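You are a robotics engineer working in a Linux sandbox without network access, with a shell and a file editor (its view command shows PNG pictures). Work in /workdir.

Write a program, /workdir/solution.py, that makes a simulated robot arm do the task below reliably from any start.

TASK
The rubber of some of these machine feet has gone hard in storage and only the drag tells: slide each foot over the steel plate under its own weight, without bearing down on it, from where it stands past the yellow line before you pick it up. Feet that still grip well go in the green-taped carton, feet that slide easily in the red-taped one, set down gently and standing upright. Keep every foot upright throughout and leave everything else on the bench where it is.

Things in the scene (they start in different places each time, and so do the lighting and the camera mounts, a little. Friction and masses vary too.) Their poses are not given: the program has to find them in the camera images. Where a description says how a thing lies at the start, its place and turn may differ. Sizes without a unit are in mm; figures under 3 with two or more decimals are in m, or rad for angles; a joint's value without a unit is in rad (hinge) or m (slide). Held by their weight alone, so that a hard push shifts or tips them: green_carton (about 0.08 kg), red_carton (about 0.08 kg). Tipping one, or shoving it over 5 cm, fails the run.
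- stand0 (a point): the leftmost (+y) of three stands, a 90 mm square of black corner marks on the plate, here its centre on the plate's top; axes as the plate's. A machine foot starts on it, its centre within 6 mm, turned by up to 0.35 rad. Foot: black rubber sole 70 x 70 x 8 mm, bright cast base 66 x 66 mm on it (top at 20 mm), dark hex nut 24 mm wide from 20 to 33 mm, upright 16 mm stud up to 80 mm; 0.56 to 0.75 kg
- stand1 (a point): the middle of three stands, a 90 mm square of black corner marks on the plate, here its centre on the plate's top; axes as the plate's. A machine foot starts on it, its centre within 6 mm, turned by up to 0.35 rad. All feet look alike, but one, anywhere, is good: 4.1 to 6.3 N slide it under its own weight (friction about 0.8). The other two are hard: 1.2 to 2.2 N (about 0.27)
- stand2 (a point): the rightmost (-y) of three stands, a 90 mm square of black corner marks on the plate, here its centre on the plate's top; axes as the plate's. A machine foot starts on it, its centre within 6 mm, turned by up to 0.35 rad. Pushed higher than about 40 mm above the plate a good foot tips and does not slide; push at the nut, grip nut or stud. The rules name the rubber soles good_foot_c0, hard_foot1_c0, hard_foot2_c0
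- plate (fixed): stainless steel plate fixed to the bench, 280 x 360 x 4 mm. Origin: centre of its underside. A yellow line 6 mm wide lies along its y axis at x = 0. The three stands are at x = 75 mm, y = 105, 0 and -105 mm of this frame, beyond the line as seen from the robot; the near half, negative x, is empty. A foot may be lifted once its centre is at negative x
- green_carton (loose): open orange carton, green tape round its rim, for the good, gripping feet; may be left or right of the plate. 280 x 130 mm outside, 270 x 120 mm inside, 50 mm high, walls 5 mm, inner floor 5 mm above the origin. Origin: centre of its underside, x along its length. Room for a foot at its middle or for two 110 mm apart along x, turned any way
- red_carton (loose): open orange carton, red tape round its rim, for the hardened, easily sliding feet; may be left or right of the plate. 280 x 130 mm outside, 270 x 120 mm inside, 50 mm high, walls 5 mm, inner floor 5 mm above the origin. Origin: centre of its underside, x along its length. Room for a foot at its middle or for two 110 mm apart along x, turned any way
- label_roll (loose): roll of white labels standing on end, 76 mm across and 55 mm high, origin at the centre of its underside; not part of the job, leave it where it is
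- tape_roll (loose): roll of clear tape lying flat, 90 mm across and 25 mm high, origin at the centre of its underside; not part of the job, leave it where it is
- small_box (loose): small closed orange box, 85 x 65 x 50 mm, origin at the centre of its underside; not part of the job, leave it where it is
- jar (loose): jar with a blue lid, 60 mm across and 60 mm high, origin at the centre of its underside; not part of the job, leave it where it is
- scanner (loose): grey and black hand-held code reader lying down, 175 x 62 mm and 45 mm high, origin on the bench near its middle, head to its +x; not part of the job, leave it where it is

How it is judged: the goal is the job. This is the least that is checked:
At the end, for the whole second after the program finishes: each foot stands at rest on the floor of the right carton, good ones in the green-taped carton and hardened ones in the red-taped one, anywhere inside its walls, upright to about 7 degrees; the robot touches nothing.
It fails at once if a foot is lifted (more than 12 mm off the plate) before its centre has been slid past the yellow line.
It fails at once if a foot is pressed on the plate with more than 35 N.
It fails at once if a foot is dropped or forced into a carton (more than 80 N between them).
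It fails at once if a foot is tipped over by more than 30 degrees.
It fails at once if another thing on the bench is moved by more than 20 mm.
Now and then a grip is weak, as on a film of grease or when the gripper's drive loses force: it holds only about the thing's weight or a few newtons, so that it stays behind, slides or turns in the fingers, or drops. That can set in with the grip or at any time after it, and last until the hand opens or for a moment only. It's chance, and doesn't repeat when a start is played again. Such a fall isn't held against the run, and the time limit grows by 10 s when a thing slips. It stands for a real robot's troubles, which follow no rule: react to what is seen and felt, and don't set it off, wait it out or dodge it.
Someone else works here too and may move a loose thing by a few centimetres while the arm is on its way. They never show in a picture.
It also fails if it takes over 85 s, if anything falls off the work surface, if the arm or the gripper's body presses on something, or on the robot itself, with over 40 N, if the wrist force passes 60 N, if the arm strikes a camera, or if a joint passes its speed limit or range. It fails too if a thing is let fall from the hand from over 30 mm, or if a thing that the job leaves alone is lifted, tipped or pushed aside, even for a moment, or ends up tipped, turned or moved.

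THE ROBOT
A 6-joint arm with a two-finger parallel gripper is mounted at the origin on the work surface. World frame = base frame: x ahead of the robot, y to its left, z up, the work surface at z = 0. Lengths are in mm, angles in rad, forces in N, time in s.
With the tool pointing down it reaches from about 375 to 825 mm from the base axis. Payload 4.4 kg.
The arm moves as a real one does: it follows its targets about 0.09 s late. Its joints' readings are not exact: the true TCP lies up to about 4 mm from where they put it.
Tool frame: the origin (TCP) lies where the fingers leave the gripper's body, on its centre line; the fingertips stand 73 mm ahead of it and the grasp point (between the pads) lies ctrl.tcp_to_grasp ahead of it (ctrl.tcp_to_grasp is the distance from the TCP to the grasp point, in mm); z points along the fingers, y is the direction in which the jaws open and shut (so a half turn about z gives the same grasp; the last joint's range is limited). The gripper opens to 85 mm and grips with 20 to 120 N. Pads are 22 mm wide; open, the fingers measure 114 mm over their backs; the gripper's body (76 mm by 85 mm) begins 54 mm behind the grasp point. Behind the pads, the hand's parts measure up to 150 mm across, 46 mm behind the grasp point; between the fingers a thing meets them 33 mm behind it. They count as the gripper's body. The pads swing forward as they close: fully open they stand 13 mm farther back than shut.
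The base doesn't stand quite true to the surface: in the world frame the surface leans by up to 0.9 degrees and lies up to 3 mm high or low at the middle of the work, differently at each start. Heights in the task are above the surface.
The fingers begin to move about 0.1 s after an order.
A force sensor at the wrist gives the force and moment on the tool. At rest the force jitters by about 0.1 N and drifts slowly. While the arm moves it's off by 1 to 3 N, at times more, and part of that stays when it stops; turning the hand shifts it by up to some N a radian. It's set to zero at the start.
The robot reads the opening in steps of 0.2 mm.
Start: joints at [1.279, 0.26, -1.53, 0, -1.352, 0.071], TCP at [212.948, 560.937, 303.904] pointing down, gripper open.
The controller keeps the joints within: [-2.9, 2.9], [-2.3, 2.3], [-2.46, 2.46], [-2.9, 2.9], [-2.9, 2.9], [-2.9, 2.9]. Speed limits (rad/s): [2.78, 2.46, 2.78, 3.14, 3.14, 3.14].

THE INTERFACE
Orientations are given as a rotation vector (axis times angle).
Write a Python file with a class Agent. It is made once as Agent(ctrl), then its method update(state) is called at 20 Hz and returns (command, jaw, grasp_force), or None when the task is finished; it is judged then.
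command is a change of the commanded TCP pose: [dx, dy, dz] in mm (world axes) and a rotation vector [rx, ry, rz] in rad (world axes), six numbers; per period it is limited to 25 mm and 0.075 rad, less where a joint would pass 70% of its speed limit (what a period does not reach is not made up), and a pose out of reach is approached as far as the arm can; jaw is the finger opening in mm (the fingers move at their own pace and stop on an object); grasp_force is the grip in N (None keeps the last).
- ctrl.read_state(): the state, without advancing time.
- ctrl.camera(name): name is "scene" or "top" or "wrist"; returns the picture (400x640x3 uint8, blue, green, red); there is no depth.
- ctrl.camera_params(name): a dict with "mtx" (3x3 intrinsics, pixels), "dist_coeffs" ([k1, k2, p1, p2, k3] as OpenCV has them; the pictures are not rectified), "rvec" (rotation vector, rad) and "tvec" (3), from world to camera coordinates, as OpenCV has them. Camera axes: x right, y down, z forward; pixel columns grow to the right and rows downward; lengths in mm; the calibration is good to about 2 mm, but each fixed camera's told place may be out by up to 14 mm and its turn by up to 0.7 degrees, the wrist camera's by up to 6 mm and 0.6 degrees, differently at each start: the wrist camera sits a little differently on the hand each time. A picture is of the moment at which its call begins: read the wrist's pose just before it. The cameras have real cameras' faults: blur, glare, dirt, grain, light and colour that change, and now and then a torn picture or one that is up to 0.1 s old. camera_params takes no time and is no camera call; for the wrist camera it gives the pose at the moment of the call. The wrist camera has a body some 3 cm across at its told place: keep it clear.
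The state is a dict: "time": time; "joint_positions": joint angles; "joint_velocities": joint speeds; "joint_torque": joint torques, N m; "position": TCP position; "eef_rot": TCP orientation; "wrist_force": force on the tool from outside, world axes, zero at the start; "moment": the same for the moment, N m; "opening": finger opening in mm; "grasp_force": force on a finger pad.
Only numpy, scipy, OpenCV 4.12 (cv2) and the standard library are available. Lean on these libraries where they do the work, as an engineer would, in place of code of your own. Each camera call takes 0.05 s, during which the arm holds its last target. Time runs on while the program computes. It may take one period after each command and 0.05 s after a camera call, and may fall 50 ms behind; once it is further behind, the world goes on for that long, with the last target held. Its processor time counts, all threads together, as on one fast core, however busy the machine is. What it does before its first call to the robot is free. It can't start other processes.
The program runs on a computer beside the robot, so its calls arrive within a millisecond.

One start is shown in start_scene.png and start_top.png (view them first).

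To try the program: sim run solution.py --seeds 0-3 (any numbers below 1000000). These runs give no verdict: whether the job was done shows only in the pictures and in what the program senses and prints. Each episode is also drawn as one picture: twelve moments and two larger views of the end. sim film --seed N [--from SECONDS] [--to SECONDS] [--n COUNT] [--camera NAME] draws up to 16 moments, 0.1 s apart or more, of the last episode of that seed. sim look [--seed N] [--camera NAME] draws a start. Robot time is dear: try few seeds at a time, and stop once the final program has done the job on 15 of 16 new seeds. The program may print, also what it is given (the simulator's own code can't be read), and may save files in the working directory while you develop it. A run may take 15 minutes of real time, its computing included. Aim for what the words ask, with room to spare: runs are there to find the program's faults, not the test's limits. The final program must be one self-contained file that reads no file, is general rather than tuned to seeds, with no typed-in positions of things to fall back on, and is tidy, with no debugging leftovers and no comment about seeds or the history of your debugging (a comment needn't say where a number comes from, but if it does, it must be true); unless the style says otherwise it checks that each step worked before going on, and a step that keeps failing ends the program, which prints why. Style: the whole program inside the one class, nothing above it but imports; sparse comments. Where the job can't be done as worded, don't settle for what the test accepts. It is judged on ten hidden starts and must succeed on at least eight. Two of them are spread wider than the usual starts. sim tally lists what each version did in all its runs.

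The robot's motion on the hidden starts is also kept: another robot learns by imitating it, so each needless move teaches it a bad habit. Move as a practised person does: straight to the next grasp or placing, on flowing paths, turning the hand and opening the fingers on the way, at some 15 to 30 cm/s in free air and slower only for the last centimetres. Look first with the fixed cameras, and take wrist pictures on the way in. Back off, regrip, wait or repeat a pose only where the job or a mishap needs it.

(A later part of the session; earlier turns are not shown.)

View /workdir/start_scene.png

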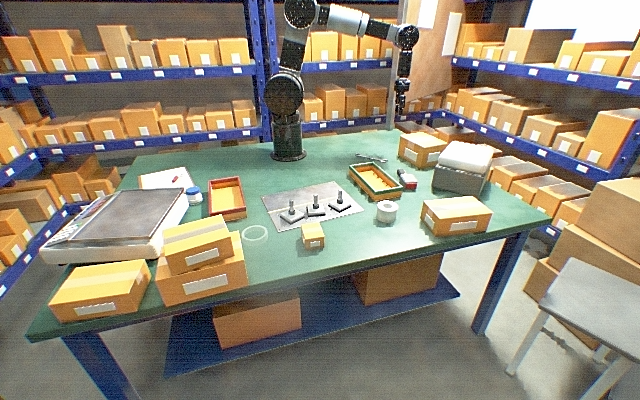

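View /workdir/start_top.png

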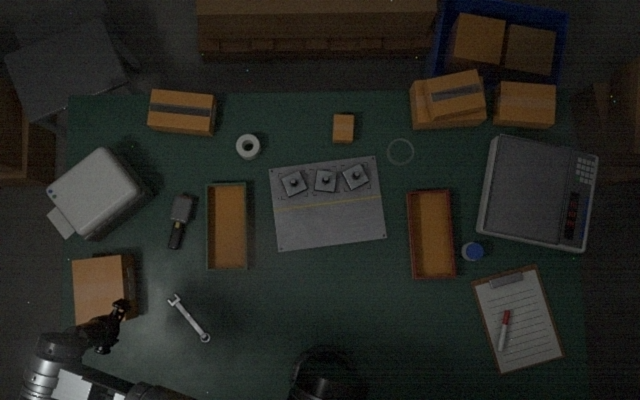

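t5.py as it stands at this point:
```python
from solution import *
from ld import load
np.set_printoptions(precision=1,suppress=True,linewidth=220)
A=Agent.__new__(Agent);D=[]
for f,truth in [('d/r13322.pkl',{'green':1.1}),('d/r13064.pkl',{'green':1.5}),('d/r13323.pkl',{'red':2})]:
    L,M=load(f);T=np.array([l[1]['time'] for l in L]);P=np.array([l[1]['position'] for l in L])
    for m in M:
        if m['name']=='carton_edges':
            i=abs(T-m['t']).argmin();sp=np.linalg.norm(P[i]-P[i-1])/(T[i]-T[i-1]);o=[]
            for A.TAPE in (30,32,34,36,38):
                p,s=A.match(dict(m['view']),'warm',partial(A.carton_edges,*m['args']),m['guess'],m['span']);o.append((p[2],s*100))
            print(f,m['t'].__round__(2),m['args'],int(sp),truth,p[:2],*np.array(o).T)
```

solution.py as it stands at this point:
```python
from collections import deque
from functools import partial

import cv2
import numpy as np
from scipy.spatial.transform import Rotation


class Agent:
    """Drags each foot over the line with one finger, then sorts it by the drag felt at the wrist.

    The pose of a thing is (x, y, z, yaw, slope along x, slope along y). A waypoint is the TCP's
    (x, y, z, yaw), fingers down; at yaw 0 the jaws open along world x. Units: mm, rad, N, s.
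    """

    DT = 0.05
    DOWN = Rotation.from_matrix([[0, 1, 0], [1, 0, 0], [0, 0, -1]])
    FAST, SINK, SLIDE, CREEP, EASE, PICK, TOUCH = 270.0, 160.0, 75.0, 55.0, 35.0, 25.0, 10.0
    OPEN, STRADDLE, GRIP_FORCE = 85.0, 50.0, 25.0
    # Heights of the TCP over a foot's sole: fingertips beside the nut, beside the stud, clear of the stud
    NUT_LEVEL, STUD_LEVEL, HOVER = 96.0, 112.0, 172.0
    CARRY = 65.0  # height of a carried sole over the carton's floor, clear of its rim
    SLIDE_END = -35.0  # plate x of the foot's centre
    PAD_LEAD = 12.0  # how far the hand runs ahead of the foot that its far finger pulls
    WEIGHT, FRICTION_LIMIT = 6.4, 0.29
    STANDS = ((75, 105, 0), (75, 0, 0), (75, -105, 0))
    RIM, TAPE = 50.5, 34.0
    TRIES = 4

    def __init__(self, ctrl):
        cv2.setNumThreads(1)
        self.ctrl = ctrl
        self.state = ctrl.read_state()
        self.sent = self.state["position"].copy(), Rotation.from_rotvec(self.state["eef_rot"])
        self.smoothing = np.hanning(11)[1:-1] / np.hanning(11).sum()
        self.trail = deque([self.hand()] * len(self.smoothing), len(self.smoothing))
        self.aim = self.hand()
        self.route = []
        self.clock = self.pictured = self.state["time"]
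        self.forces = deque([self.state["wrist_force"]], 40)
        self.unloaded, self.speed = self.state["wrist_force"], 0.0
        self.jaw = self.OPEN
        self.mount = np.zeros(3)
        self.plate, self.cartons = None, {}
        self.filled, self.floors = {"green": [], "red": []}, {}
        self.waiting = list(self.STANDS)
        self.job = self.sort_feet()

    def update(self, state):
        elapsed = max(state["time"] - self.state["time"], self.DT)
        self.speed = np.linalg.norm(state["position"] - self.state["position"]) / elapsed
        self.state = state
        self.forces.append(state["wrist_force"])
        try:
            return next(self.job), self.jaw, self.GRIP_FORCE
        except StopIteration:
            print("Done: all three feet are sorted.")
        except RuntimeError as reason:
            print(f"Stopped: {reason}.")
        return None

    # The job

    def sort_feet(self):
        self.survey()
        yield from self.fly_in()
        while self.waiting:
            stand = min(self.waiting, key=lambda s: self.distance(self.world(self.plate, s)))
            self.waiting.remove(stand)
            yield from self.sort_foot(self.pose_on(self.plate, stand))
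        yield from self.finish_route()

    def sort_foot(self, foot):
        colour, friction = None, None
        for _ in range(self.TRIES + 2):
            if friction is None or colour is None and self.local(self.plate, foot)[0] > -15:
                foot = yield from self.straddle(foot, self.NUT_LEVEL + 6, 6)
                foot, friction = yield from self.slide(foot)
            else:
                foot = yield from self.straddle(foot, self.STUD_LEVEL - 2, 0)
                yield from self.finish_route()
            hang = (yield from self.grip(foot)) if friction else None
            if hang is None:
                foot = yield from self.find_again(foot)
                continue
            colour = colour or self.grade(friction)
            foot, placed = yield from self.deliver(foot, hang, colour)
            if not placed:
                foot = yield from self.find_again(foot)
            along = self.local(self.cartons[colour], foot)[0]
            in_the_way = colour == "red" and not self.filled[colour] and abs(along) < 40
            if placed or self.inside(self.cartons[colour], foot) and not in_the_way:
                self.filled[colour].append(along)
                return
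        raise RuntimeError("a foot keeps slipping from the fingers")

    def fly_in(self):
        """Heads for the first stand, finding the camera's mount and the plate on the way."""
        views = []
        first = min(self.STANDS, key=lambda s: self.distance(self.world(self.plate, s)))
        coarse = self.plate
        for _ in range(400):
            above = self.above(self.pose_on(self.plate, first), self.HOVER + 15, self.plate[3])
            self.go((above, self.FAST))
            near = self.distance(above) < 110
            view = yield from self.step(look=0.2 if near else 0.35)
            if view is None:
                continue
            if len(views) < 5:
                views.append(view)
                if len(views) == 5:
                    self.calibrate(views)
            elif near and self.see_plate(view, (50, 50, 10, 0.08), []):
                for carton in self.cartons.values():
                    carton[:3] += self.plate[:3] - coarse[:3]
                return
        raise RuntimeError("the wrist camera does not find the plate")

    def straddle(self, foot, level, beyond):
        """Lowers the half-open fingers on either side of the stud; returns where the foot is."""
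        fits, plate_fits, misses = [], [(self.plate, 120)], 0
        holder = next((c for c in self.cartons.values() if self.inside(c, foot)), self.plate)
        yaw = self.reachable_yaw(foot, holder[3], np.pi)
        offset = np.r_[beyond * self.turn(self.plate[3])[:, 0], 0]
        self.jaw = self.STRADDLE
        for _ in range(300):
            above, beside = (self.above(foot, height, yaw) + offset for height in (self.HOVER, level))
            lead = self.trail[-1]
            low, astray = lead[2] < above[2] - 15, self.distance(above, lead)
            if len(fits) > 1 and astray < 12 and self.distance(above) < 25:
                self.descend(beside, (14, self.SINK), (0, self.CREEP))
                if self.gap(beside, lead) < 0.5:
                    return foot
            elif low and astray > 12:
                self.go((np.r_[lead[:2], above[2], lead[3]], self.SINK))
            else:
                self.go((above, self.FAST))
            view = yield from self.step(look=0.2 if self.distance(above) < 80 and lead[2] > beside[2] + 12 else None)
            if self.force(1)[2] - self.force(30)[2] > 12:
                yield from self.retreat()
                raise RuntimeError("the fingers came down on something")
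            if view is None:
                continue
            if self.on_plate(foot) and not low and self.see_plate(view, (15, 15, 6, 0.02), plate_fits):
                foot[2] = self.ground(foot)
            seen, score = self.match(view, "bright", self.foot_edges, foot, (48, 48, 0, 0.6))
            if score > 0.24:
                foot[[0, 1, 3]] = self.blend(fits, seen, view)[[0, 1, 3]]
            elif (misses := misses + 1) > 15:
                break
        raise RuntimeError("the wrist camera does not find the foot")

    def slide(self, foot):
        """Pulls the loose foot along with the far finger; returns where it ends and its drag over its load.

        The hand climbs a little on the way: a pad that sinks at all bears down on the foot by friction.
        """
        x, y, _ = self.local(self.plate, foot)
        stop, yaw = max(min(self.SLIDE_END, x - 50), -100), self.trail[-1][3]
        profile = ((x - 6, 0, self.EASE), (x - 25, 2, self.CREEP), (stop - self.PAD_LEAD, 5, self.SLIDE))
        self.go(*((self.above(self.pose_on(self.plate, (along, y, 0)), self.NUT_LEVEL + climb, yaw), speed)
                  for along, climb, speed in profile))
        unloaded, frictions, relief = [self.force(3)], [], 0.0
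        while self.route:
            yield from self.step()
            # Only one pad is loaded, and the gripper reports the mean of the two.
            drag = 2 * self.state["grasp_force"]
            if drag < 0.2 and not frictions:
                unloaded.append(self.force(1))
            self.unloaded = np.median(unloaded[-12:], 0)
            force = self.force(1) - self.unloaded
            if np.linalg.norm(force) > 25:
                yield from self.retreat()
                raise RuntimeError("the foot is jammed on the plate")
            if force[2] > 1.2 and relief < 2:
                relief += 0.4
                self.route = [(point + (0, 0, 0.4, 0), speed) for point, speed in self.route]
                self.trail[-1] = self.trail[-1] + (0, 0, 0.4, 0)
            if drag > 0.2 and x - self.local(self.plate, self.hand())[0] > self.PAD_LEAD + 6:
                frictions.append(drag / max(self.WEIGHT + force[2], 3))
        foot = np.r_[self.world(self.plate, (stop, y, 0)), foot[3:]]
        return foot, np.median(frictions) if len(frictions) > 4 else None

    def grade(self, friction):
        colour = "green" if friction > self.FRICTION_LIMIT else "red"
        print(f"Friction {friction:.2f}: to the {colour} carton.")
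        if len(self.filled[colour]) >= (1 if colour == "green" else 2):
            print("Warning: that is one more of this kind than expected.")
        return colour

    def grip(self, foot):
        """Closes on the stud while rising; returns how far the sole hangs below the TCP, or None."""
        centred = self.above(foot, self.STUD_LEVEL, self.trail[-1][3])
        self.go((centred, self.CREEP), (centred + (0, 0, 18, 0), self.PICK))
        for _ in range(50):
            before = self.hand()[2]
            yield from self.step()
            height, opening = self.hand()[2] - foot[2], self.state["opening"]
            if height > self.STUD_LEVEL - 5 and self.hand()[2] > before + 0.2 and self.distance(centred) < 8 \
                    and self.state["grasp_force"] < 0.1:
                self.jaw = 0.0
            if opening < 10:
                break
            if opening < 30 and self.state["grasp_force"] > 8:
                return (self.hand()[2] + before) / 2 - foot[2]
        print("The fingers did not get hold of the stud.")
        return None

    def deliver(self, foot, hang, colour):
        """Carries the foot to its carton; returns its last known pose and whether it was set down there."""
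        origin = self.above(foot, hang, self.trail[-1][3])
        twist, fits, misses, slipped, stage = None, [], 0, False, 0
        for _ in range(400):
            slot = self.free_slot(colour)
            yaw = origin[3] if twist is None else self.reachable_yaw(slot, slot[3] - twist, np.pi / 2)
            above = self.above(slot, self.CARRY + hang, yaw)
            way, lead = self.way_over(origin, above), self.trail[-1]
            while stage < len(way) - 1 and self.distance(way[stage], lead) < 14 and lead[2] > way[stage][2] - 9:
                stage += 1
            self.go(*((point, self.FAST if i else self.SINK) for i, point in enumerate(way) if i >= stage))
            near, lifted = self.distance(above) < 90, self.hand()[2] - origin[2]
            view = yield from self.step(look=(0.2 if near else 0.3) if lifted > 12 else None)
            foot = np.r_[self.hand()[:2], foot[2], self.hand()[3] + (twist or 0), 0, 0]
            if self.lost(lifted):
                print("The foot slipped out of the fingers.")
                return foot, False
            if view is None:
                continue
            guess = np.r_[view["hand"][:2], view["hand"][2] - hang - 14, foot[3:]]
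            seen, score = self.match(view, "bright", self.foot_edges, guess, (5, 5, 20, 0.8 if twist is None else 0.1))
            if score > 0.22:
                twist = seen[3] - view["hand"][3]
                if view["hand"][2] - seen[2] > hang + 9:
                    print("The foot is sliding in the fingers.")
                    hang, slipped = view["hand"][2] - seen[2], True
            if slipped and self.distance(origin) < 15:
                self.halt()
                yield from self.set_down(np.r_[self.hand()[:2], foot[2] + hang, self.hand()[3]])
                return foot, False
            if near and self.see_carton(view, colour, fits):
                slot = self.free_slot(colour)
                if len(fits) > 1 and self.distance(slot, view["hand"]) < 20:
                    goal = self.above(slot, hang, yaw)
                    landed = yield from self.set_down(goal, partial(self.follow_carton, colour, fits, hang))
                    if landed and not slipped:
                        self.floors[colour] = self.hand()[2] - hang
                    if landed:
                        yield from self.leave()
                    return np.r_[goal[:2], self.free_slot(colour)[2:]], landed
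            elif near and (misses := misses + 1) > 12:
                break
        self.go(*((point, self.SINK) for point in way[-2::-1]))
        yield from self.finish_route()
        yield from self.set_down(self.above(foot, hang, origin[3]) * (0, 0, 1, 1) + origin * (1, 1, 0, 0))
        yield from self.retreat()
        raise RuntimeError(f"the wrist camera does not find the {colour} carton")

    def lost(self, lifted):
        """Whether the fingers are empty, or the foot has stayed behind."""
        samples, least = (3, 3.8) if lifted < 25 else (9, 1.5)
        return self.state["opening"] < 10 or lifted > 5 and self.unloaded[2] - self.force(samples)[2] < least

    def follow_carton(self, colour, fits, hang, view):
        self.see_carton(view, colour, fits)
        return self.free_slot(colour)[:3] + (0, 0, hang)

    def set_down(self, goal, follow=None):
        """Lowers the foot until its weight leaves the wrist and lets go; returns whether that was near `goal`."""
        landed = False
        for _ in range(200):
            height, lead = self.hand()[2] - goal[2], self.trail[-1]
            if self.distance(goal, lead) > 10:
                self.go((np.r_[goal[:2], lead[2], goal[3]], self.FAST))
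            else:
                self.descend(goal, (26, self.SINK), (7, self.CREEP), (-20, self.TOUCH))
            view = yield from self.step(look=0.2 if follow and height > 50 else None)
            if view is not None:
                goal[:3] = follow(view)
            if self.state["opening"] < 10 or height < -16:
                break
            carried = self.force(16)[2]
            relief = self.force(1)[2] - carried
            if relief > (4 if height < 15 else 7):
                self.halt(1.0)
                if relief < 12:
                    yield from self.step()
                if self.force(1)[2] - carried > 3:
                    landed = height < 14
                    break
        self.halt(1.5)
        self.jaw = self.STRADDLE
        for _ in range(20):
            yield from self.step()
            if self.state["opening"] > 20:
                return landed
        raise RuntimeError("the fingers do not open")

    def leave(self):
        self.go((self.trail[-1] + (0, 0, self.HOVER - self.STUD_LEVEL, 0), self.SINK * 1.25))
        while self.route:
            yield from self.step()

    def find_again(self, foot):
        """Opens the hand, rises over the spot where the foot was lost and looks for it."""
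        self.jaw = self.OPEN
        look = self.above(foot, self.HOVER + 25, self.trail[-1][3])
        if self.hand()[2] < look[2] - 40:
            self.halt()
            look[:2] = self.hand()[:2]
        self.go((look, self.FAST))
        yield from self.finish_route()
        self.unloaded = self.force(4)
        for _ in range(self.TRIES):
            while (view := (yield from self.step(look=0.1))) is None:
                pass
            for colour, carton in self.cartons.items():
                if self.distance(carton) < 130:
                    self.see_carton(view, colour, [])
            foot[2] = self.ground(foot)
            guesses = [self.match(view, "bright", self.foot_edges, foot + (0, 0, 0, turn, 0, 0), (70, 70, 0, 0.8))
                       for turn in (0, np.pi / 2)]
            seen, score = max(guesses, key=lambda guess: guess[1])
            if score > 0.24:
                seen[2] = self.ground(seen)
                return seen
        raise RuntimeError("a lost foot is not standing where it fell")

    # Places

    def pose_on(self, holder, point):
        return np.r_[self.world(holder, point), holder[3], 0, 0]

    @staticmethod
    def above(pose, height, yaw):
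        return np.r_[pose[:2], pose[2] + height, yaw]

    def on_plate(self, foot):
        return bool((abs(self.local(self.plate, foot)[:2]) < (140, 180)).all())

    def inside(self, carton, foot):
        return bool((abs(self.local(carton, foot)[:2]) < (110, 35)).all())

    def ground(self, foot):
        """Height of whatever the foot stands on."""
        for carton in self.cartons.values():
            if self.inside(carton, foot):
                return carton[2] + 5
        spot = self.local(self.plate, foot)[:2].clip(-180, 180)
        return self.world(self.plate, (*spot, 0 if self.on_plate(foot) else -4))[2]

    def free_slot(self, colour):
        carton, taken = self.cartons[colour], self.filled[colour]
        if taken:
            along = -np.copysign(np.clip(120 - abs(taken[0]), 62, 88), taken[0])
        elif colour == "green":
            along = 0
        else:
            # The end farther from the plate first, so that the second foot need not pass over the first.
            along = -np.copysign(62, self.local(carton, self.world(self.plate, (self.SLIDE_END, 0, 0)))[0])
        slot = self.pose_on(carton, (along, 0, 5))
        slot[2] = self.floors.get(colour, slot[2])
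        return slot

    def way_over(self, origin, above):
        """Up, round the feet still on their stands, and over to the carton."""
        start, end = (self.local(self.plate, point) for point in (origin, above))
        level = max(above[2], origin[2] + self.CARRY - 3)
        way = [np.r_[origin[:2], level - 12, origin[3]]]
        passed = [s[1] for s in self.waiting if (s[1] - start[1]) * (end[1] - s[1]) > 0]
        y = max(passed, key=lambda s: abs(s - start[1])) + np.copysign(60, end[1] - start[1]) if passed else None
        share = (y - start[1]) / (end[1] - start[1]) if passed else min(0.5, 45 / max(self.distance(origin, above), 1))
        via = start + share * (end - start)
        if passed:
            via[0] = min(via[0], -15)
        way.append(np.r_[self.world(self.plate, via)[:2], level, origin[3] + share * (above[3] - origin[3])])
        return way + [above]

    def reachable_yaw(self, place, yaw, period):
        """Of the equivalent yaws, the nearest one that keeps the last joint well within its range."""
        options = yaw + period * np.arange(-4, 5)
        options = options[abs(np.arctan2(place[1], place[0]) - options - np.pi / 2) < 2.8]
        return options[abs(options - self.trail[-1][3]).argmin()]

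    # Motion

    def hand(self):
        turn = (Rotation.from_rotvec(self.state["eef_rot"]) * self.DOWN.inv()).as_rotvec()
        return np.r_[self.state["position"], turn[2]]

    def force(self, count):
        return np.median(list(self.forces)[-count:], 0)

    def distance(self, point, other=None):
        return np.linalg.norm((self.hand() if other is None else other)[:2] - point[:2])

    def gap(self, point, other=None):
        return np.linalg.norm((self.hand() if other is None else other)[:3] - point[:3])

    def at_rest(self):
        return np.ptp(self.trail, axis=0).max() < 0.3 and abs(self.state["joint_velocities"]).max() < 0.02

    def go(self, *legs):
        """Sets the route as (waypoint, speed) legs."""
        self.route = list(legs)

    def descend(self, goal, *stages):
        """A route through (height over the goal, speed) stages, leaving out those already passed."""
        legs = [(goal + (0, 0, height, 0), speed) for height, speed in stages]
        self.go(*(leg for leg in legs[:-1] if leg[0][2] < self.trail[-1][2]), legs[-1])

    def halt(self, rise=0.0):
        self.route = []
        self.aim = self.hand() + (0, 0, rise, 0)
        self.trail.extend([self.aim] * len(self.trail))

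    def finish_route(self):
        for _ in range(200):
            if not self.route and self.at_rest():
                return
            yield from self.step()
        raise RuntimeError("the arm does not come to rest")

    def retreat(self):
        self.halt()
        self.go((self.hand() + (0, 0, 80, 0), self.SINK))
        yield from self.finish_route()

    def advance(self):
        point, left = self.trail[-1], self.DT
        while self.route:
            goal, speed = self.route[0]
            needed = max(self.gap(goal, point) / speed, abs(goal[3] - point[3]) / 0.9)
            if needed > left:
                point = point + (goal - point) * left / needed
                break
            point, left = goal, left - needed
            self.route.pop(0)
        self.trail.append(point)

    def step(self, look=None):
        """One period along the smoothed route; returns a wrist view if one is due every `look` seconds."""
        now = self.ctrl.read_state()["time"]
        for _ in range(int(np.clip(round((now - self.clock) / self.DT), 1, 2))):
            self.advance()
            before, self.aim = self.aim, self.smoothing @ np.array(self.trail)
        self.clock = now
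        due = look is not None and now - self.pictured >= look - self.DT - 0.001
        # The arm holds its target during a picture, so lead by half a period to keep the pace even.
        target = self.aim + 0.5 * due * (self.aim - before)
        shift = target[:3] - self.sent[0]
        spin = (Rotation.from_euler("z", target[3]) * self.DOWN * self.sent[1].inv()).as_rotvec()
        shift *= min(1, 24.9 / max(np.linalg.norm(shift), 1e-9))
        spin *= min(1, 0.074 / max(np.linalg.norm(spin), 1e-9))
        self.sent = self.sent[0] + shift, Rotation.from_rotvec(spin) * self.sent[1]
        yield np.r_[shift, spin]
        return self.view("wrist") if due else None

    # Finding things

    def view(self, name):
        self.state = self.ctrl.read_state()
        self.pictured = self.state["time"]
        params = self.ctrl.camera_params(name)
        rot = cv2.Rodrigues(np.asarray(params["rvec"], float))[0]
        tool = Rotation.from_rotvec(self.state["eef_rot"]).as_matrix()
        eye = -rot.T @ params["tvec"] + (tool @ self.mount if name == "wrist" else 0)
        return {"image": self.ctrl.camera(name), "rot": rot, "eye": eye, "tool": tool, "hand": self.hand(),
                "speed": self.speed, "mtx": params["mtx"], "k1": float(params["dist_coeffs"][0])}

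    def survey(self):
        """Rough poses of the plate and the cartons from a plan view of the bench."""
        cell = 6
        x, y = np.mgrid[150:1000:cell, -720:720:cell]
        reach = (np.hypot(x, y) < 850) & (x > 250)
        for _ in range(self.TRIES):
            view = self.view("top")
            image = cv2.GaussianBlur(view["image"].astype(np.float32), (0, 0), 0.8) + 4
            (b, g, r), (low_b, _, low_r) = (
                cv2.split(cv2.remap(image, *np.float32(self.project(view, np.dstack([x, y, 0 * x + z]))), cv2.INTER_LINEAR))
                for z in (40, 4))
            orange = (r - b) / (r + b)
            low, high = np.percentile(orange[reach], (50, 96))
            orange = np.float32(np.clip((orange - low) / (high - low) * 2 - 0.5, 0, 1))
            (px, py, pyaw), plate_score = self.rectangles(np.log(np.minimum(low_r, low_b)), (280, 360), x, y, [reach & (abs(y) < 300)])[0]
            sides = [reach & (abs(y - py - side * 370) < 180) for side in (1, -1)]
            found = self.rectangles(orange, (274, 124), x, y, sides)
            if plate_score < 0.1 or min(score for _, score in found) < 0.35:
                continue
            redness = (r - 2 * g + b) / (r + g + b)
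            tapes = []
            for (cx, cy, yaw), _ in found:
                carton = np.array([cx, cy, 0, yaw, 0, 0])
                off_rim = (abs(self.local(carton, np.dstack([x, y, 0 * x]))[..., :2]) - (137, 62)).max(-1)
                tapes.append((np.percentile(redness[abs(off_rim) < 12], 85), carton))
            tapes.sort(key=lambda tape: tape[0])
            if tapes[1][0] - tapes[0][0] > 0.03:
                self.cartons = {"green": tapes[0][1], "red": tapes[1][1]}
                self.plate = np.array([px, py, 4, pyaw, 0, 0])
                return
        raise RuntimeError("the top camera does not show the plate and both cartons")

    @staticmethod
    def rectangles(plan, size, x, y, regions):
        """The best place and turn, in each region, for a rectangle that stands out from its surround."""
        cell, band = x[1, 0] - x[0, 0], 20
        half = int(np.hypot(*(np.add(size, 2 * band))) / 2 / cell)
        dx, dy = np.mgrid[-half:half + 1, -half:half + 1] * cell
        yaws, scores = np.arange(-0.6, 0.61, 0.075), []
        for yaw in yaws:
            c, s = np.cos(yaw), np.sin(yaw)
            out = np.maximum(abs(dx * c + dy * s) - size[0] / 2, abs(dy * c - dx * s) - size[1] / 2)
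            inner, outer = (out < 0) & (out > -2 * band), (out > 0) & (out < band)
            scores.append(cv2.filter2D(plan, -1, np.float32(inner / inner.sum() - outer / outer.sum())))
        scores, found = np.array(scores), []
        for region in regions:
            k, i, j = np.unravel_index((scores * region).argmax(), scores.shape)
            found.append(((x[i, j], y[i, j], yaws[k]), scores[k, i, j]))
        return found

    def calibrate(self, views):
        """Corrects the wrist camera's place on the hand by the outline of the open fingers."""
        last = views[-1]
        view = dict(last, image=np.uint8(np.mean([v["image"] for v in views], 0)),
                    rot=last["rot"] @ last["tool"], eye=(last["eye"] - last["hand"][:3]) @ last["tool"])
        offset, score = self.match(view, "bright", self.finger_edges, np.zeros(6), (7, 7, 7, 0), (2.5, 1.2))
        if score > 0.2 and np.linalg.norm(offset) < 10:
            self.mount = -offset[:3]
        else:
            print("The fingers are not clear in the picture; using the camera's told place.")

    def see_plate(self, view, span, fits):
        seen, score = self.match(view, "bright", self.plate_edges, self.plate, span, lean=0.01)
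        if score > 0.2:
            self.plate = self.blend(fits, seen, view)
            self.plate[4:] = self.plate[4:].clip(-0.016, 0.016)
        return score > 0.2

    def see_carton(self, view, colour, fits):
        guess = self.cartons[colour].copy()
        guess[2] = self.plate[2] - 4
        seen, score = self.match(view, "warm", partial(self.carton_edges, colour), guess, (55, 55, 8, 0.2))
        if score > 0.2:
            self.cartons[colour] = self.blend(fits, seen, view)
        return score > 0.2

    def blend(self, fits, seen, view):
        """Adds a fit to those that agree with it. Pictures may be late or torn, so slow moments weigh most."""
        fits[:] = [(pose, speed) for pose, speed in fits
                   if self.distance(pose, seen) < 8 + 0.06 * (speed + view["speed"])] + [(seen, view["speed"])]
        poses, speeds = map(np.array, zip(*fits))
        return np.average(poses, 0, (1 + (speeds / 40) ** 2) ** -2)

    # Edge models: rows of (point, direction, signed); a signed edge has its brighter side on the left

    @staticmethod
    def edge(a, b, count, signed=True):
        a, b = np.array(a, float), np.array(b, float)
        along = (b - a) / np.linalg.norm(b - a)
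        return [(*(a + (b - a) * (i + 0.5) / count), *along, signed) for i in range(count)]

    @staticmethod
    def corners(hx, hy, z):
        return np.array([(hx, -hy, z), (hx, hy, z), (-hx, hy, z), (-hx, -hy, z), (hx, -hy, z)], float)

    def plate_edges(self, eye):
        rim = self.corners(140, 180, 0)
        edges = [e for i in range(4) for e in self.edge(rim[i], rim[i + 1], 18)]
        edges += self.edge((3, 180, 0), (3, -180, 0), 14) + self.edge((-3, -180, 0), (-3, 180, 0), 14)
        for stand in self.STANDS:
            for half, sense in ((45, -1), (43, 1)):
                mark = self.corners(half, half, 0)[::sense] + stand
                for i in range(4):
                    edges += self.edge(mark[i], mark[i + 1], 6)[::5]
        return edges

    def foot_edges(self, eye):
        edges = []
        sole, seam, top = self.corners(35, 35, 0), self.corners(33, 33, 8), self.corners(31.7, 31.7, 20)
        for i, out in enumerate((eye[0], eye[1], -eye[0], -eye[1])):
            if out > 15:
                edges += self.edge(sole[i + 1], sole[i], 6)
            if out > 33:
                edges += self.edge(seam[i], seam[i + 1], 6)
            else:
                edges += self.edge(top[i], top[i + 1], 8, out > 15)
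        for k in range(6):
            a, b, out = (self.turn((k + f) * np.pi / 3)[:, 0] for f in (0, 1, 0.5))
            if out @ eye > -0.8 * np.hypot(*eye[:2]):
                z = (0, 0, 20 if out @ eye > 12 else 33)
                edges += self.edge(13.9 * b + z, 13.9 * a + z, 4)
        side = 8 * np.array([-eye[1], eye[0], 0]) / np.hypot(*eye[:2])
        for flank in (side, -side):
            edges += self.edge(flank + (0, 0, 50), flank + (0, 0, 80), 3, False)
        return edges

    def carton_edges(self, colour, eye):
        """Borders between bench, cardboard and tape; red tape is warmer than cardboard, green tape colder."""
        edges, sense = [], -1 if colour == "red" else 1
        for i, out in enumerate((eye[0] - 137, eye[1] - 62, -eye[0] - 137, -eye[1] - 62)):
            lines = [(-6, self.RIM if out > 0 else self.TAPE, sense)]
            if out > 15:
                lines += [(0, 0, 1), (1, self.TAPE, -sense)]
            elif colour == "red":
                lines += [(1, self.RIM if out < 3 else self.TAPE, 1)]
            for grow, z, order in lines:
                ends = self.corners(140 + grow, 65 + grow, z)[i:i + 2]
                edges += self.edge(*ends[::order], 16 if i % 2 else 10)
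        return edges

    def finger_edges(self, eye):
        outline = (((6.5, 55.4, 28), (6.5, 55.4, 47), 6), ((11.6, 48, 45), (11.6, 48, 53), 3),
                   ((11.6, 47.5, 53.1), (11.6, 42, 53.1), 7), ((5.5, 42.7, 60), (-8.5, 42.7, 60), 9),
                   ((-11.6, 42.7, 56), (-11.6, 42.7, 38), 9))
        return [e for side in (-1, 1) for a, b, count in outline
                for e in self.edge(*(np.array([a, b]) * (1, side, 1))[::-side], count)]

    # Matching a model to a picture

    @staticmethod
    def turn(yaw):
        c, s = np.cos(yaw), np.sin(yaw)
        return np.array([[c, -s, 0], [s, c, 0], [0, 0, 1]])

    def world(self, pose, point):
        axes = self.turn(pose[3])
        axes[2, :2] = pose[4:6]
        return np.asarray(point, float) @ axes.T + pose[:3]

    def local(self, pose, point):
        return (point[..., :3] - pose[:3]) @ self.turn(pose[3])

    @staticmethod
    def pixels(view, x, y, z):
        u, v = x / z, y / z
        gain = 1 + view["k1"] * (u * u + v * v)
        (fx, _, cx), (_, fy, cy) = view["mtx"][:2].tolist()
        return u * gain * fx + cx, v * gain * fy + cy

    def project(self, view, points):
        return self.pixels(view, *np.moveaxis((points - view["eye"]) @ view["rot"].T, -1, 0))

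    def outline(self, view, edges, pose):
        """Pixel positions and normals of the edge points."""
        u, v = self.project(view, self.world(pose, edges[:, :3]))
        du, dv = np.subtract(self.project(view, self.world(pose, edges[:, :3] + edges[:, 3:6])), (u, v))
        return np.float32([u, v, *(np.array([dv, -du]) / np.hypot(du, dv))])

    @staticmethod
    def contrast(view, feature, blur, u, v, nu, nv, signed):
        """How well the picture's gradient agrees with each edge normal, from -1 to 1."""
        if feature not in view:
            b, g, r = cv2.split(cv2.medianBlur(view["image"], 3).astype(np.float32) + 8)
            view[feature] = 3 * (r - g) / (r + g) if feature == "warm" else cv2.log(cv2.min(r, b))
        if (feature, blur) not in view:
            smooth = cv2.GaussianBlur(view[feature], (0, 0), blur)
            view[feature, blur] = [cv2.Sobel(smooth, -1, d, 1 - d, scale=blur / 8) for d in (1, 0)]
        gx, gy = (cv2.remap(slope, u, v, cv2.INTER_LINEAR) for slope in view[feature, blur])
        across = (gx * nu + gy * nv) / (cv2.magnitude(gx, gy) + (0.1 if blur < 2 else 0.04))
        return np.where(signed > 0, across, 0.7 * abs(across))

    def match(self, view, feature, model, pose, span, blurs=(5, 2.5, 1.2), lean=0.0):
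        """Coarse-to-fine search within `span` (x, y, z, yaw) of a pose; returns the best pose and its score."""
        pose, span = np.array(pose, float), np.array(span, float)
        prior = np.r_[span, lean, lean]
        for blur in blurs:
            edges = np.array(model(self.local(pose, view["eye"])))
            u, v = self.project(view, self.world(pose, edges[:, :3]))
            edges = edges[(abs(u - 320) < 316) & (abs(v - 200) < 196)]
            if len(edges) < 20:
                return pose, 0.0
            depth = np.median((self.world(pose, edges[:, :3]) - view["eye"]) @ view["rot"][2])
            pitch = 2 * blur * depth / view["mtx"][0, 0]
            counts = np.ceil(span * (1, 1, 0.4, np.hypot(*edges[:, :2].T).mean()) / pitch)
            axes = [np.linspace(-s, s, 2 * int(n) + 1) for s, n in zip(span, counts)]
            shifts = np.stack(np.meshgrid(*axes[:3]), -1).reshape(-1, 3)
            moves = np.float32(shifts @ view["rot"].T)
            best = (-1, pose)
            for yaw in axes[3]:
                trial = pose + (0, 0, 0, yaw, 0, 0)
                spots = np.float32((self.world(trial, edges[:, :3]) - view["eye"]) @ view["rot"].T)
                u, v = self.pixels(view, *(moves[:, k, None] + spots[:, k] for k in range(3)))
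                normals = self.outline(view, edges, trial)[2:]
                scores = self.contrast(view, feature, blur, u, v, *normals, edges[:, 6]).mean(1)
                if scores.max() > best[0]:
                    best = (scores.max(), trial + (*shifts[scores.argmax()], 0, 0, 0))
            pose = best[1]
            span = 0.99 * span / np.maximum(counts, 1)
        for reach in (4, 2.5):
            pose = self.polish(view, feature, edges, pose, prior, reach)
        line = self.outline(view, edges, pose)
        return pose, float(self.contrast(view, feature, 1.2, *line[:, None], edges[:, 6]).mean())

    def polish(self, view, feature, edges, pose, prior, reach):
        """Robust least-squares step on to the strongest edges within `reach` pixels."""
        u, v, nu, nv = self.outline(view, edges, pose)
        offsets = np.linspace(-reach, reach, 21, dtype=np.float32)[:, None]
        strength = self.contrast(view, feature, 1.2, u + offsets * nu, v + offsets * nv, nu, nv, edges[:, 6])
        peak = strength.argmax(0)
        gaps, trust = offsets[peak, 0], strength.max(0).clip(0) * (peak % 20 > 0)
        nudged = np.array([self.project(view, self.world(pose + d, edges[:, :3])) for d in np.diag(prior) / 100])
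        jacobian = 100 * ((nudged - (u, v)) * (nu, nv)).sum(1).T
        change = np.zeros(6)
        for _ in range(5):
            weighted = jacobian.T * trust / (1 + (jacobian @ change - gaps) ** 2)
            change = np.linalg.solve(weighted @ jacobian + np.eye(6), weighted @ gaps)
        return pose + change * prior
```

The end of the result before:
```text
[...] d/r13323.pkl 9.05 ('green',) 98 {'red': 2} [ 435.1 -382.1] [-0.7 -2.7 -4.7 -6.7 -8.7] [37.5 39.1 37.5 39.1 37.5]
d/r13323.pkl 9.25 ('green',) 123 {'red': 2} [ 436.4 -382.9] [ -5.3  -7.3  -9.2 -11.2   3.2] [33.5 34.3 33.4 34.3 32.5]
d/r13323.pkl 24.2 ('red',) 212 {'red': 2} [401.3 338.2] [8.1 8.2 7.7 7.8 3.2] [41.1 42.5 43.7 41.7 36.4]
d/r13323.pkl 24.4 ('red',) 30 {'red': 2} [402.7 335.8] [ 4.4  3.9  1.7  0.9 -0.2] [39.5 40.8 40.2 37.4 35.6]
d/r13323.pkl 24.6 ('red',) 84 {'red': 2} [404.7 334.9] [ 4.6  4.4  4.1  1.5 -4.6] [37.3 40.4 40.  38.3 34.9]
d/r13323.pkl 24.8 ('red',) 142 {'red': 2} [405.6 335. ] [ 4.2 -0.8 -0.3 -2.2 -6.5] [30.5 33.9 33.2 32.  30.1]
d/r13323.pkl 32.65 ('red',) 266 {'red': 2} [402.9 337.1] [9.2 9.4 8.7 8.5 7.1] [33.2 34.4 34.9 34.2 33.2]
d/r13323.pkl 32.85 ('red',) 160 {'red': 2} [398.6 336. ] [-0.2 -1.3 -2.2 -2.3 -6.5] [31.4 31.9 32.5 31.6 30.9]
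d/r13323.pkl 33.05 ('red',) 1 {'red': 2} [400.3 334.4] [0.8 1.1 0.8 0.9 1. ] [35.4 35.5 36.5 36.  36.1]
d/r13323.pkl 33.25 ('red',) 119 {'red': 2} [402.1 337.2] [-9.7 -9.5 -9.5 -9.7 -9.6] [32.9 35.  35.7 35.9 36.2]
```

```bash
cd /workdir; sed -i 's/span \* (1, 1, 0.4, /span * (1, 1, 0.6, /; s/span = 0.99 \* span \/ np.maximum(counts, 1)/span = np.minimum(span, 1.4 * span \/ np.maximum(counts, 1))/; s/(55, 55, 8, 0.2)/(55, 55, 12, 0.15)/' solution.py; sed -i 's/for A.TAPE in (30,32,34,36,38):/for k in range(6):\n                import time;t0=time.process_time();m["guess"]=m["pose"]*(1,1,0,1,0,0)+np.r_[np.random.uniform(-1,1,4)*(30,30,7,.08),0,0];m["span"]=(55,55,12,.15)/; s/\*np.array(o).T)/*np.array(o).T,int(1000*(time.process_time()-t0)))/; s/^A=Agent/cv2.setNumThreads(1);A=Agent/' t5.py; python3 t5.py
```

```text
d/r13322.pkl 7.05 ('green',) 251 {'green': 1.1} [358.6 258.1] [10.2 12.5 12.5 10.6  8.2 10.3] [44.2 42.8 42.8 44.4 35.6 44.3] 30
d/r13322.pkl 7.25 ('green',) 94 {'green': 1.1} [362.4 255.2] [1.4 1.4 1.3 1.4 1.4 1.3] [48.5 48.5 48.5 48.5 48.5 48.5] 48
d/r13322.pkl 7.45 ('green',) 46 {'green': 1.1} [360.7 254.7] [0.9 0.9 3.2 3.  0.9 1. ] [36.7 37.  31.3 32.2 36.5 36.1] 35
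d/r13322.pkl 7.65 ('green',) 107 {'green': 1.1} [357.4 255.9] [9.3 9.5 1.2 9.5 1.3 8.8] [34.4 33.9 34.8 33.8 35.1 34.8] 37
d/r13322.pkl 27.05 ('red',) 276 {'green': 1.1} [ 399.8 -360.3] [-2.6 -2.2 -2.4 -2.3 -2.2 -2.1] [20.2 22.4 20.1 19.5 22.5 22.5] 33
d/r13322.pkl 27.25 ('red',) 151 {'green': 1.1} [ 400.8 -362.4] [-3.6 -3.7 -3.7 -3.4 -3.7 -3.7] [33.8 33.6 33.7 33.7 33.7 33.7] 38
d/r13322.pkl 27.45 ('red',) 107 {'green': 1.1} [ 398. -360.] [2.6 2.6 2.6 2.5 2.5 2.5] [38.8 38.7 38.8 38.8 38.7 38.7] 47
d/r13322.pkl 27.65 ('red',) 99 {'green': 1.1} [ 397.7 -359.8] [3.2 3.3 3.2 3.2 3.2 3.2] [36.3 35.7 35.2 36.3 36.3 36.3] 63
d/r13064.pkl 7.05 ('green',) 265 {'green': 1.5} [369.9 248. ] [-15.9  23.8 -14.2   4.5  12.6 -13.2] [41.4 40.6 41.6  0.  41.8 42.3] 29
d/r13064.pkl 7.25 ('green',) 183 {'green': 1.5} [362.9 255.8] [1.3 1.3 2.1 1.3 1.3 1.2] [43.8 45.1 43.9 43.9 45.8 45. ] 38
d/r13064.pkl 7.45 ('green',) 63 {'green': 1.5} [360.5 254.8] [1.6 1.6 1.6 1.6 1.6 1.5] [48.1 48.2 48.2 48.1 48.1 48.1] 49
d/r13064.pkl 7.65 ('green',) 19 {'green': 1.5} [362.4 254.7] [1. 1. 1. 1. 1. 1.] [48.6 48.6 48.8 48.9 48.8 48.8] 43
d/r13064.pkl 7.85 ('green',) 134 {'green': 1.5} [362.3 254.8] [0.1 1.4 6.1 1.4 1.4 1.4] [31.  33.4 31.  33.5 33.8 33.7] 52
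d/r13323.pkl 8.65 ('green',) 225 {'red': 2} [ 434.4 -383.3] [-4.6 -4.  -4.4 -4.7 -4.6 -4. ] [32.6 31.6 32.2 31.9 32.6 31.7] 37
d/r13323.pkl 8.85 ('green',) 27 {'red': 2} [ 435.  -381.7] [-4.4 -4.5 -4.4 -4.4 -4.5 -4.5] [38.7 38.5 38.7 38.7 38.6 38.6] 34
d/r13323.pkl 9.05 ('green',) 98 {'red': 2} [ 435.1 -382.1] [-4.7 -4.6 -4.7 -4.7 -4.7 -4.7] [39.1 37.5 37.  38.5 39.1 37. ] 32
d/r13323.pkl 9.25 ('green',) 123 {'red': 2} [ 436.5 -383.1] [-9.2 -9.2  7.2 -9.2 -9.2 -9.2] [34.1 34.1 32.8 34.3 34.1 33.3] 47
d/r13323.pkl 24.2 ('red',) 212 {'red': 2} [399.3 338.3] [7.7 7.7 7.8 7.7 7.7 7.7] [43.2 43.6 43.7 43.7 43.6 43.6] 62
d/r13323.pkl 24.4 ('red',) 30 {'red': 2} [401.7 336.1] [1.8 1.7 1.8 1.8 1.8 1.7] [41.4 41.4 41.1 40.2 41.4 41.4] 65
d/r13323.pkl 24.6 ('red',) 84 {'red': 2} [401.8 336.2] [1.9 1.6 3.9 1.8 1.8 1.8] [38.9 40.2 39.2 40.4 40.1 40.6] 67
d/r13323.pkl 24.8 ('red',) 142 {'red': 2} [403.9 335.7] [-2.7 -1.8 -2.3 -0.5 -2.9 -2.8] [33.4 33.6 33.4 33.  33.6 33.6] 57
d/r13323.pkl 32.65 ('red',) 266 {'red': 2} [403.1 337. ] [9.  8.8 9.1 8.5 8.7 8.7] [34.  35.1 34.6 34.6 35.  35.2] 51
d/r13323.pkl 32.85 ('red',) 160 {'red': 2} [399.7 336. ] [-2.1 -2.2 -2.2 -2.2 -2.2 -2.3] [31.8 32.5 32.5 31.9 32.5 32.5] 51
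d/r13323.pkl 33.05 ('red',) 1 {'red': 2} [400.3 334.6] [0.8 0.7 0.8 0.8 0.8 0.8] [37.  37.  37.  37.  37.  38.9] 44
d/r13323.pkl 33.25 ('red',) 119 {'red': 2} [402.1 337.2] [-9.6 -9.6 -9.6 -9.6 -9.6 -9.6] [34.8 35.7 35.7 34.8 35.7 34.8] 48
```

```bash
cd /workdir; sed -i 's/16 if i % 2 else 10/13 if i % 2 else 9/' solution.py; cat > go.sh <<'E'
cat solution.py dbg.txt > dev.py; sim run dev.py --seeds $1 > out.txt; cat out.txt; [ -z "$2" ] && python3 sm.py $(grep -o 'd/r[0-9]*.pkl' out.txt) 2>/dev/null
E
bash go.sh 2-5
```

```text
seed 2: ran (32.15 s)
  peaks (forces smoothed over 0.04 s; joint_speed as a share of its limit): {'wrist_N': 42.78, 'joint_speed': 0.3}; upsets: ['red_carton was moved 19 mm at 1.4 s']
  printed:
    d/r23544.pkl
    Friction 0.42: to the green carton.
    Friction 0.14: to the red carton.
    Friction 0.15: to the red carton.
    Done: all three feet are sorted.
    mount [ 5.  -0.9 -1.8]
seed 3: ran (32.66 s, 0.06 s of it while the program computed)
  peaks (forces smoothed over 0.04 s; joint_speed as a share of its limit): {'wrist_N': 32.88, 'joint_speed': 0.34}; upsets: ['red_carton was moved 25 mm at 10.5 s']
  printed:
    d/r23546.pkl
    Friction 0.16: to the red carton.
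    The foot slipped out of the fingers.
    Friction 0.17: to the red carton.
    Friction 0.41: to the green carton.
    Done: all three feet are sorted.
    mount [-1.1  0.2  3.6]
seed 4: ran (41.2 s, 0.05 s of it while the program computed)
  peaks (forces smoothed over 0.04 s; joint_speed as a share of its limit): {'wrist_N': 23.72, 'joint_speed': 0.35}
  printed:
    d/r23547.pkl
    Friction 0.63: to the green carton.
    The foot is sliding in the fingers.
    Friction 0.18: to the red carton.
    The foot is sliding in the fingers.
    Friction 0.13: to the red carton.
    Done: all three feet are sorted.
    mount [-0.9 -0.3 -4.9]
seed 5: ran (31.55 s)
  peaks (forces smoothed over 0.04 s; joint_speed as a share of its limit): {'wrist_N': 21.67, 'joint_speed': 0.36}
  printed:
    d/r23550.pkl
    Friction 0.16: to the red carton.
    Friction 0.14: to the red carton.
    Friction 0.47: to the green carton.
    Done: all three feet are sorted.
    mount [-3.5 -1.4 -3.8]
seed 2 drawn, picture: /workdir/pics/film_13_2.png
seed 3 drawn, picture: /workdir/pics/film_13_3.png
seed 4 drawn, picture: /workdir/pics/film_13_4.png
seed 5 drawn, picture: /workdir/pics/film_13_5.png
4 run
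== d/r23544.pkl
fly_in     0.00 2.65s Fz[-0.9 1.2] Fxy 2.2 finger[36]
straddle   2.65 1.00s Fz[-0.7 1.8] Fxy 1.1 plate[37, 35, 41] foot[41, 41, 43, 42]
slide      3.65 2.05s Fz[-2.8 0.5] Fxy 2.6 pad 1.86 fz -1.9 base [ 0.2  0.  -0. ] npress 0/24 tilt [-0.1 -0.1]
grip       5.70 0.85s Fz[-2.0 3.8] Fxy 6.7
deliver    6.55 2.60s Fz[-7.2 15.9] Fxy 8.4 hang0 117.0 vis [1.1 1.2 0.7 1.2 0.6 1.4 2.9 1.4] foot[35, 35, 33, 31, 35, 35, 33, 33] carton[31]
set_down   9.15 1.75s Fz[-7.3 14.0] Fxy 4.0 floor err 0.7 [ 1.7 -4.8 -5.7 -5.6] [('green',)] foot[36] carton[42, 37, 39]
leave      10.90 0.30s Fz[-0.7 0.7] Fxy 0.7
straddle   11.20 2.25s Fz[-1.2 1.7] Fxy 1.4 plate[38, 38] foot[27, 36, 34, 33]
slide      13.45 2.10s Fz[-1.2 1.8] Fxy 2.1 pad 0.79 fz -0.5 base [ 0.3 -0.   0. ] npress 3/23 tilt [-0.2 -0.1]
grip       15.55 0.80s Fz[-0.6 0.6] Fxy 1.0
deliver    16.35 2.30s Fz[-7.1 12.9] Fxy 3.0 hang0 116.5 vis [2.8 2.6 2.6 2.6 2.7 1.6 1.9] foot[30, 29, 34, 32, 31, 30, 32] carton[31]
set_down   18.65 1.50s Fz[-6.5 47.0] Fxy 3.3 floor err 1.8 [3.  5.9 1.5 3.4] [('red',)] foot[30] carton[44, 40, 36]
leave      20.15 0.30s Fz[-0.6 1.4] Fxy 1.5
straddle   20.45 2.65s Fz[-1.5 1.7] Fxy 2.1 plate[27, 31] foot[31, 41, 44, 43]
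slide      23.10 2.05s Fz[-2.7 1.0] Fxy 2.6 pad 0.74 fz -0.7 base [ 0.3 -0.1  0.4] npress 0/23 tilt [-0.3  0.2]
grip       25.15 0.85s Fz[-1.4 0.8] Fxy 1.3
deliver    26.00 1.90s Fz[-8.0 10.7] Fxy 2.7 hang0 116.7 vis [2.  2.5 2.6 3.6 2.8 1.1] foot[34, 34, 39, 34, 31, 29] carton[27, 40]
set_down   27.90 1.90s Fz[-7.7 35.3] Fxy 5.1 floor err 1.0 [5.5 6.7 2.9 1.6 2.9] [('red',)] foot[30] carton[39, 40, 38]
leave      29.80 0.30s Fz[-0.4 1.3] Fxy 0.8
finish_route 30.10 0.75s Fz[-1.4 1.1] Fxy 0.8
sort_feet  30.85 0.05s Fz[-0.2 -0.2] Fxy 0.1
== d/r23546.pkl
fly_in     0.00 2.31s Fz[-1.4 1.2] Fxy 2.1 finger[42]
straddle   2.31 1.00s Fz[-1.0 1.1] Fxy 1.5 plate[38, 36, 46] foot[48, 46, 47, 41]
slide      3.31 2.05s Fz[-1.8 0.1] Fxy 3.1 pad 0.84 fz -1.3 base [ 0.   0.2 -0.2] npress 0/25 tilt [-0.5  0.8]
grip       5.36 0.85s Fz[-1.5 2.2] Fxy 4.3
deliver    6.21 0.50s Fz[-8.1 3.3] Fxy 2.1 hang0 116.8 vis [6.4] foot[42]
finish_route 6.71 0.80s Fz[-1.0 0.3] Fxy 2.2
find_again 7.51 0.05s Fz[-0.7 -0.7] Fxy 0.3
straddle   7.56 0.95s Fz[-1.0 1.2] Fxy 1.2 plate[46, 44] foot[52, 47, 52, 52, 51]
finish_route 8.51 0.40s Fz[-1.0 -0.2] Fxy 0.5
grip       8.91 0.60s Fz[-0.5 -0.2] Fxy 0.6
deliver    9.51 2.05s Fz[-8.7 -6.1] Fxy 3.3 hang0 119.0 vis [-1.4  1.1  1.6  1.2  0.4  0. ] foot[42, 46, 46, 47, 47, 48] carton[29]
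set_down   11.56 1.35s Fz[-8.6 6.1] Fxy 2.7 floor err 8.8 [-14.3 -13.9  -7.   -8.5] [('red',)] foot[47] carton[34, 35, 43]
leave      12.91 0.30s Fz[-1.4 -0.1] Fxy 0.4
straddle   13.21 1.85s Fz[-2.1 1.4] Fxy 2.3 plate[36, 34] foot[38, 38, 41, 39]
slide      15.06 2.05s Fz[-2.1 0.0] Fxy 1.4 pad 0.99 fz -1.2 base [ 0.3 -0.1 -0.5] npress 0/22 tilt [0.5 0.3]
grip       17.11 0.85s Fz[-2.0 1.8] Fxy 5.8
deliver    17.96 1.35s Fz[-8.7 2.3] Fxy 3.6 hang0 116.9 vis [0.4 4.3 1.  2.2] foot[33, 35, 35, 35] carton[34]
set_down   19.31 2.35s Fz[-8.3 17.8] Fxy 4.0 floor err 1.7 [-9.  -9.3 -9.  -7.3] [('red',)] foot[34] carton[37, 37, 34]
leave      21.66 0.30s Fz[-1.1 0.5] Fxy 1.1
straddle   21.96 2.05s Fz[-2.0 1.5] Fxy 1.9 plate[30, 30, 39] foot[41, 25, 42, 40]
slide      24.01 2.05s Fz[-3.0 -0.0] Fxy 2.4 pad 1.86 fz -2.0 base [ 0.1  0.  -0.1] npress 0/25 tilt [0.5 0.1]
grip       26.06 0.85s Fz[-2.9 3.7] Fxy 5.3
deliver    26.91 1.75s Fz[-8.1 12.4] Fxy 7.9 hang0 117.0 vis [2.2 2.5 2.1 7.2 0.7] foot[33, 33, 32, 28, 31] carton[44]
set_down   28.66 1.65s Fz[-6.7 33.2] Fxy 6.8 floor err 1.6 [ -6.6  -6.5  -6.5 -11. ] [('green',)] foot[32] carton[44, 55, 32]
leave      30.31 0.30s Fz[-0.9 1.1] Fxy 0.6
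finish_route 30.61 0.75s Fz[-0.9 1.2] Fxy 1.0
sort_feet  31.36 0.05s Fz[-0.6 -0.6] Fxy 0.1
== d/r23547.pkl
fly_in     0.00 1.95s Fz[-1.6 0.9] Fxy 2.1 finger[64]
straddle   1.95 1.00s Fz[-0.5 1.7] Fxy 1.6 plate[42, 43, 46] foot[50, 44, 42, 39]
slide      2.95 2.10s Fz[-3.4 0.4] Fxy 3.2 pad 2.33 fz -2.6 base [0.5 0.1 0. ] npress 0/25 tilt [-0.9  0.5]
grip       5.05 0.85s Fz[-2.9 7.1] Fxy 10.6
deliver    5.90 0.35s Fz[-8.8 2.0] Fxy 1.8 hang0 116.8 vis []
set_down   6.25 1.80s Fz[-8.5 -4.4] Fxy 3.5 floor err nan [] [] foot[25]
finish_route 8.05 1.00s Fz[-1.8 1.2] Fxy 1.6
find_again 9.05 0.05s Fz[0.1 0.1] Fxy 0.1
straddle   9.10 0.95s Fz[-0.3 1.2] Fxy 0.9 plate[45, 43] foot[44, 46, 45, 41, 42]
finish_route 10.05 0.40s Fz[-0.8 0.1] Fxy 1.0
grip       10.45 0.65s Fz[-1.0 0.3] Fxy 1.4
deliver    11.10 1.40s Fz[-10.1 -5.0] Fxy 3.7 hang0 119.8 vis [ -2.9 -17.3  -9.6   1.7] foot[25, 32, 25, 26] carton[41]
set_down   12.50 1.65s Fz[-8.3 26.3] Fxy 7.9 floor err -0.6 [ 3.1  8.   0.8 -2.1] [('green',)] foot[27] carton[45, 45, 43]
leave      14.15 0.30s Fz[-0.7 1.0] Fxy 1.0
straddle   14.45 2.10s Fz[-1.2 2.2] Fxy 1.7 plate[35, 43] foot[46, 44, 45, 40]
slide      16.55 2.10s Fz[-1.9 0.6] Fxy 2.1 pad 0.99 fz -0.9 base [ 0.4 -0.1  0.1] npress 0/24 tilt [-0.9 -0. ]
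grip       18.65 0.85s Fz[-1.2 5.2] Fxy 8.0
deliver    19.50 0.35s Fz[-8.2 -3.0] Fxy 2.8 hang0 116.6 vis []
set_down   19.85 2.25s Fz[-8.6 -4.6] Fxy 4.0 floor err nan [] [] foot[27]
finish_route 22.10 1.05s Fz[-2.0 1.9] Fxy 1.1
find_again 23.15 0.05s Fz[0.1 0.1] Fxy 0.2
straddle   23.20 0.95s Fz[-0.5 1.1] Fxy 1.4 plate[45, 41] foot[45, 46, 47, 45, 44]
finish_route 24.15 0.45s Fz[-0.9 -0.1] Fxy 0.8
grip       24.60 0.65s Fz[-1.4 0.2] Fxy 7.4
deliver    25.25 2.55s Fz[-8.8 -5.4] Fxy 8.7 hang0 119.5 vis [ -2.6 -17.5  -2.3  -2.5  -2.8  -3.1  -3.1  -2.1] foot[38, 36, 43, 40, 40, 40, 37, 40] carton[30, 34]
set_down   27.80 2.00s Fz[-8.3 9.0] Fxy 2.6 floor err -1.6 [4.2 0.4 4.8 5.7 5.4] [('red',)] foot[37] carton[43, 43, 44]
leave      29.80 0.30s Fz[-0.3 0.2] Fxy 1.2
straddle   30.10 2.10s Fz[-1.8 1.8] Fxy 2.9 plate[53, 45] foot[30, 39, 48, 43]
slide      32.20 2.10s Fz[-2.7 0.4] Fxy 5.1 pad 0.69 fz -0.9 base [-0.  -0.2  0.2] npress 0/26 tilt [-0.8 -0.3]
grip       34.30 0.85s Fz[-1.5 2.5] Fxy 3.1
deliver    35.15 1.95s Fz[-7.4 -4.0] Fxy 3.3 hang0 116.4 vis [-2.5  0.9  0.4 -0.5 -0.4 -0.1] foot[36, 42, 44, 41, 38, 37] carton[27, 32]
set_down   37.10 1.70s Fz[-7.5 18.1] Fxy 2.7 floor err -1.2 [-2.3 -1.6  5.6  6.1  6.2] [('red',)] foot[38] carton[31, 31, 33]
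leave      38.80 0.30s Fz[-0.2 0.5] Fxy 1.0
finish_route 39.10 0.80s Fz[-1.5 2.0] Fxy 1.4
sort_feet  39.90 0.05s Fz[-0.3 -0.3] Fxy 0.4
== d/r23550.pkl
fly_in     0.00 2.65s Fz[-0.9 1.2] Fxy 2.5 finger[54]
straddle   2.65 1.05s Fz[-1.3 1.2] Fxy 1.7 plate[39, 31, 41] foot[45, 47, 46, 39]
slide      3.70 2.05s Fz[-1.8 0.5] Fxy 1.5 pad 0.83 fz -1.2 base [ 0.2 -0.1  0.1] npress 0/22 tilt [-0.1  0.1]
grip       5.75 0.85s Fz[-0.8 1.4] Fxy 1.5
deliver    6.60 1.70s Fz[-7.5 8.2] Fxy 3.3 hang0 117.2 vis [ 1.   0.7  0.3 -0.3 -0.6] foot[35, 35, 36, 36, 37] carton[36]
set_down   8.30 1.75s Fz[-6.9 17.8] Fxy 3.5 floor err 1.6 [8.9 6.  1.7 0.5 1.9] [('red',)] foot[37] carton[33, 31, 33, 29]
leave      10.05 0.30s Fz[-1.2 0.8] Fxy 0.5
straddle   10.35 2.55s Fz[-1.4 1.2] Fxy 2.0 plate[28, 31] foot[40, 49, 52, 47]
slide      12.90 2.05s Fz[-1.4 0.3] Fxy 1.4 pad 0.80 fz -0.8 base [ 0.1 -0.2 -0.1] npress 0/22 tilt [-0.   0.2]
grip       14.95 0.85s Fz[-1.0 1.1] Fxy 1.7
deliver    15.80 1.95s Fz[-7.7 11.1] Fxy 3.0 hang0 116.6 vis [ 1.6  2.1  2.   2.9 -7.3  0.9] foot[39, 42, 41, 40, 26, 43] carton[37]
set_down   17.75 1.70s Fz[-7.8 22.6] Fxy 4.1 floor err 0.5 [12.8 -0.1  3.7  4. ] [('red',)] foot[43] carton[38, 40, 37]
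leave      19.45 0.30s Fz[-0.8 1.0] Fxy 0.6
straddle   19.75 2.75s Fz[-1.3 2.0] Fxy 1.7 plate[29, 44] foot[43, 47, 50, 49]
slide      22.50 2.05s Fz[-2.9 3.7] Fxy 3.8 pad 2.00 fz -2.2 base [-0.1 -0.2 -0.3] npress 1/24 tilt [-0.1  0.6]
grip       24.55 0.85s Fz[-3.3 4.9] Fxy 7.0
deliver    25.40 1.70s Fz[-7.2 16.5] Fxy 4.7 hang0 117.1 vis [2.2 2.8 3.1 3.4 2.9] foot[43, 46, 45, 43, 48] carton[34]
set_down   27.10 2.05s Fz[-6.7 22.5] Fxy 6.6 floor err 0.9 [-5.4 -6.   0.  -6.6] [('green',)] foot[31] carton[45, 40, 43]
leave      29.15 0.30s Fz[-0.9 0.5] Fxy 1.0
finish_route 29.45 0.80s Fz[-1.5 1.3] Fxy 0.9
sort_feet  30.25 0.05s Fz[-0.1 -0.1] Fxy 0.4
```

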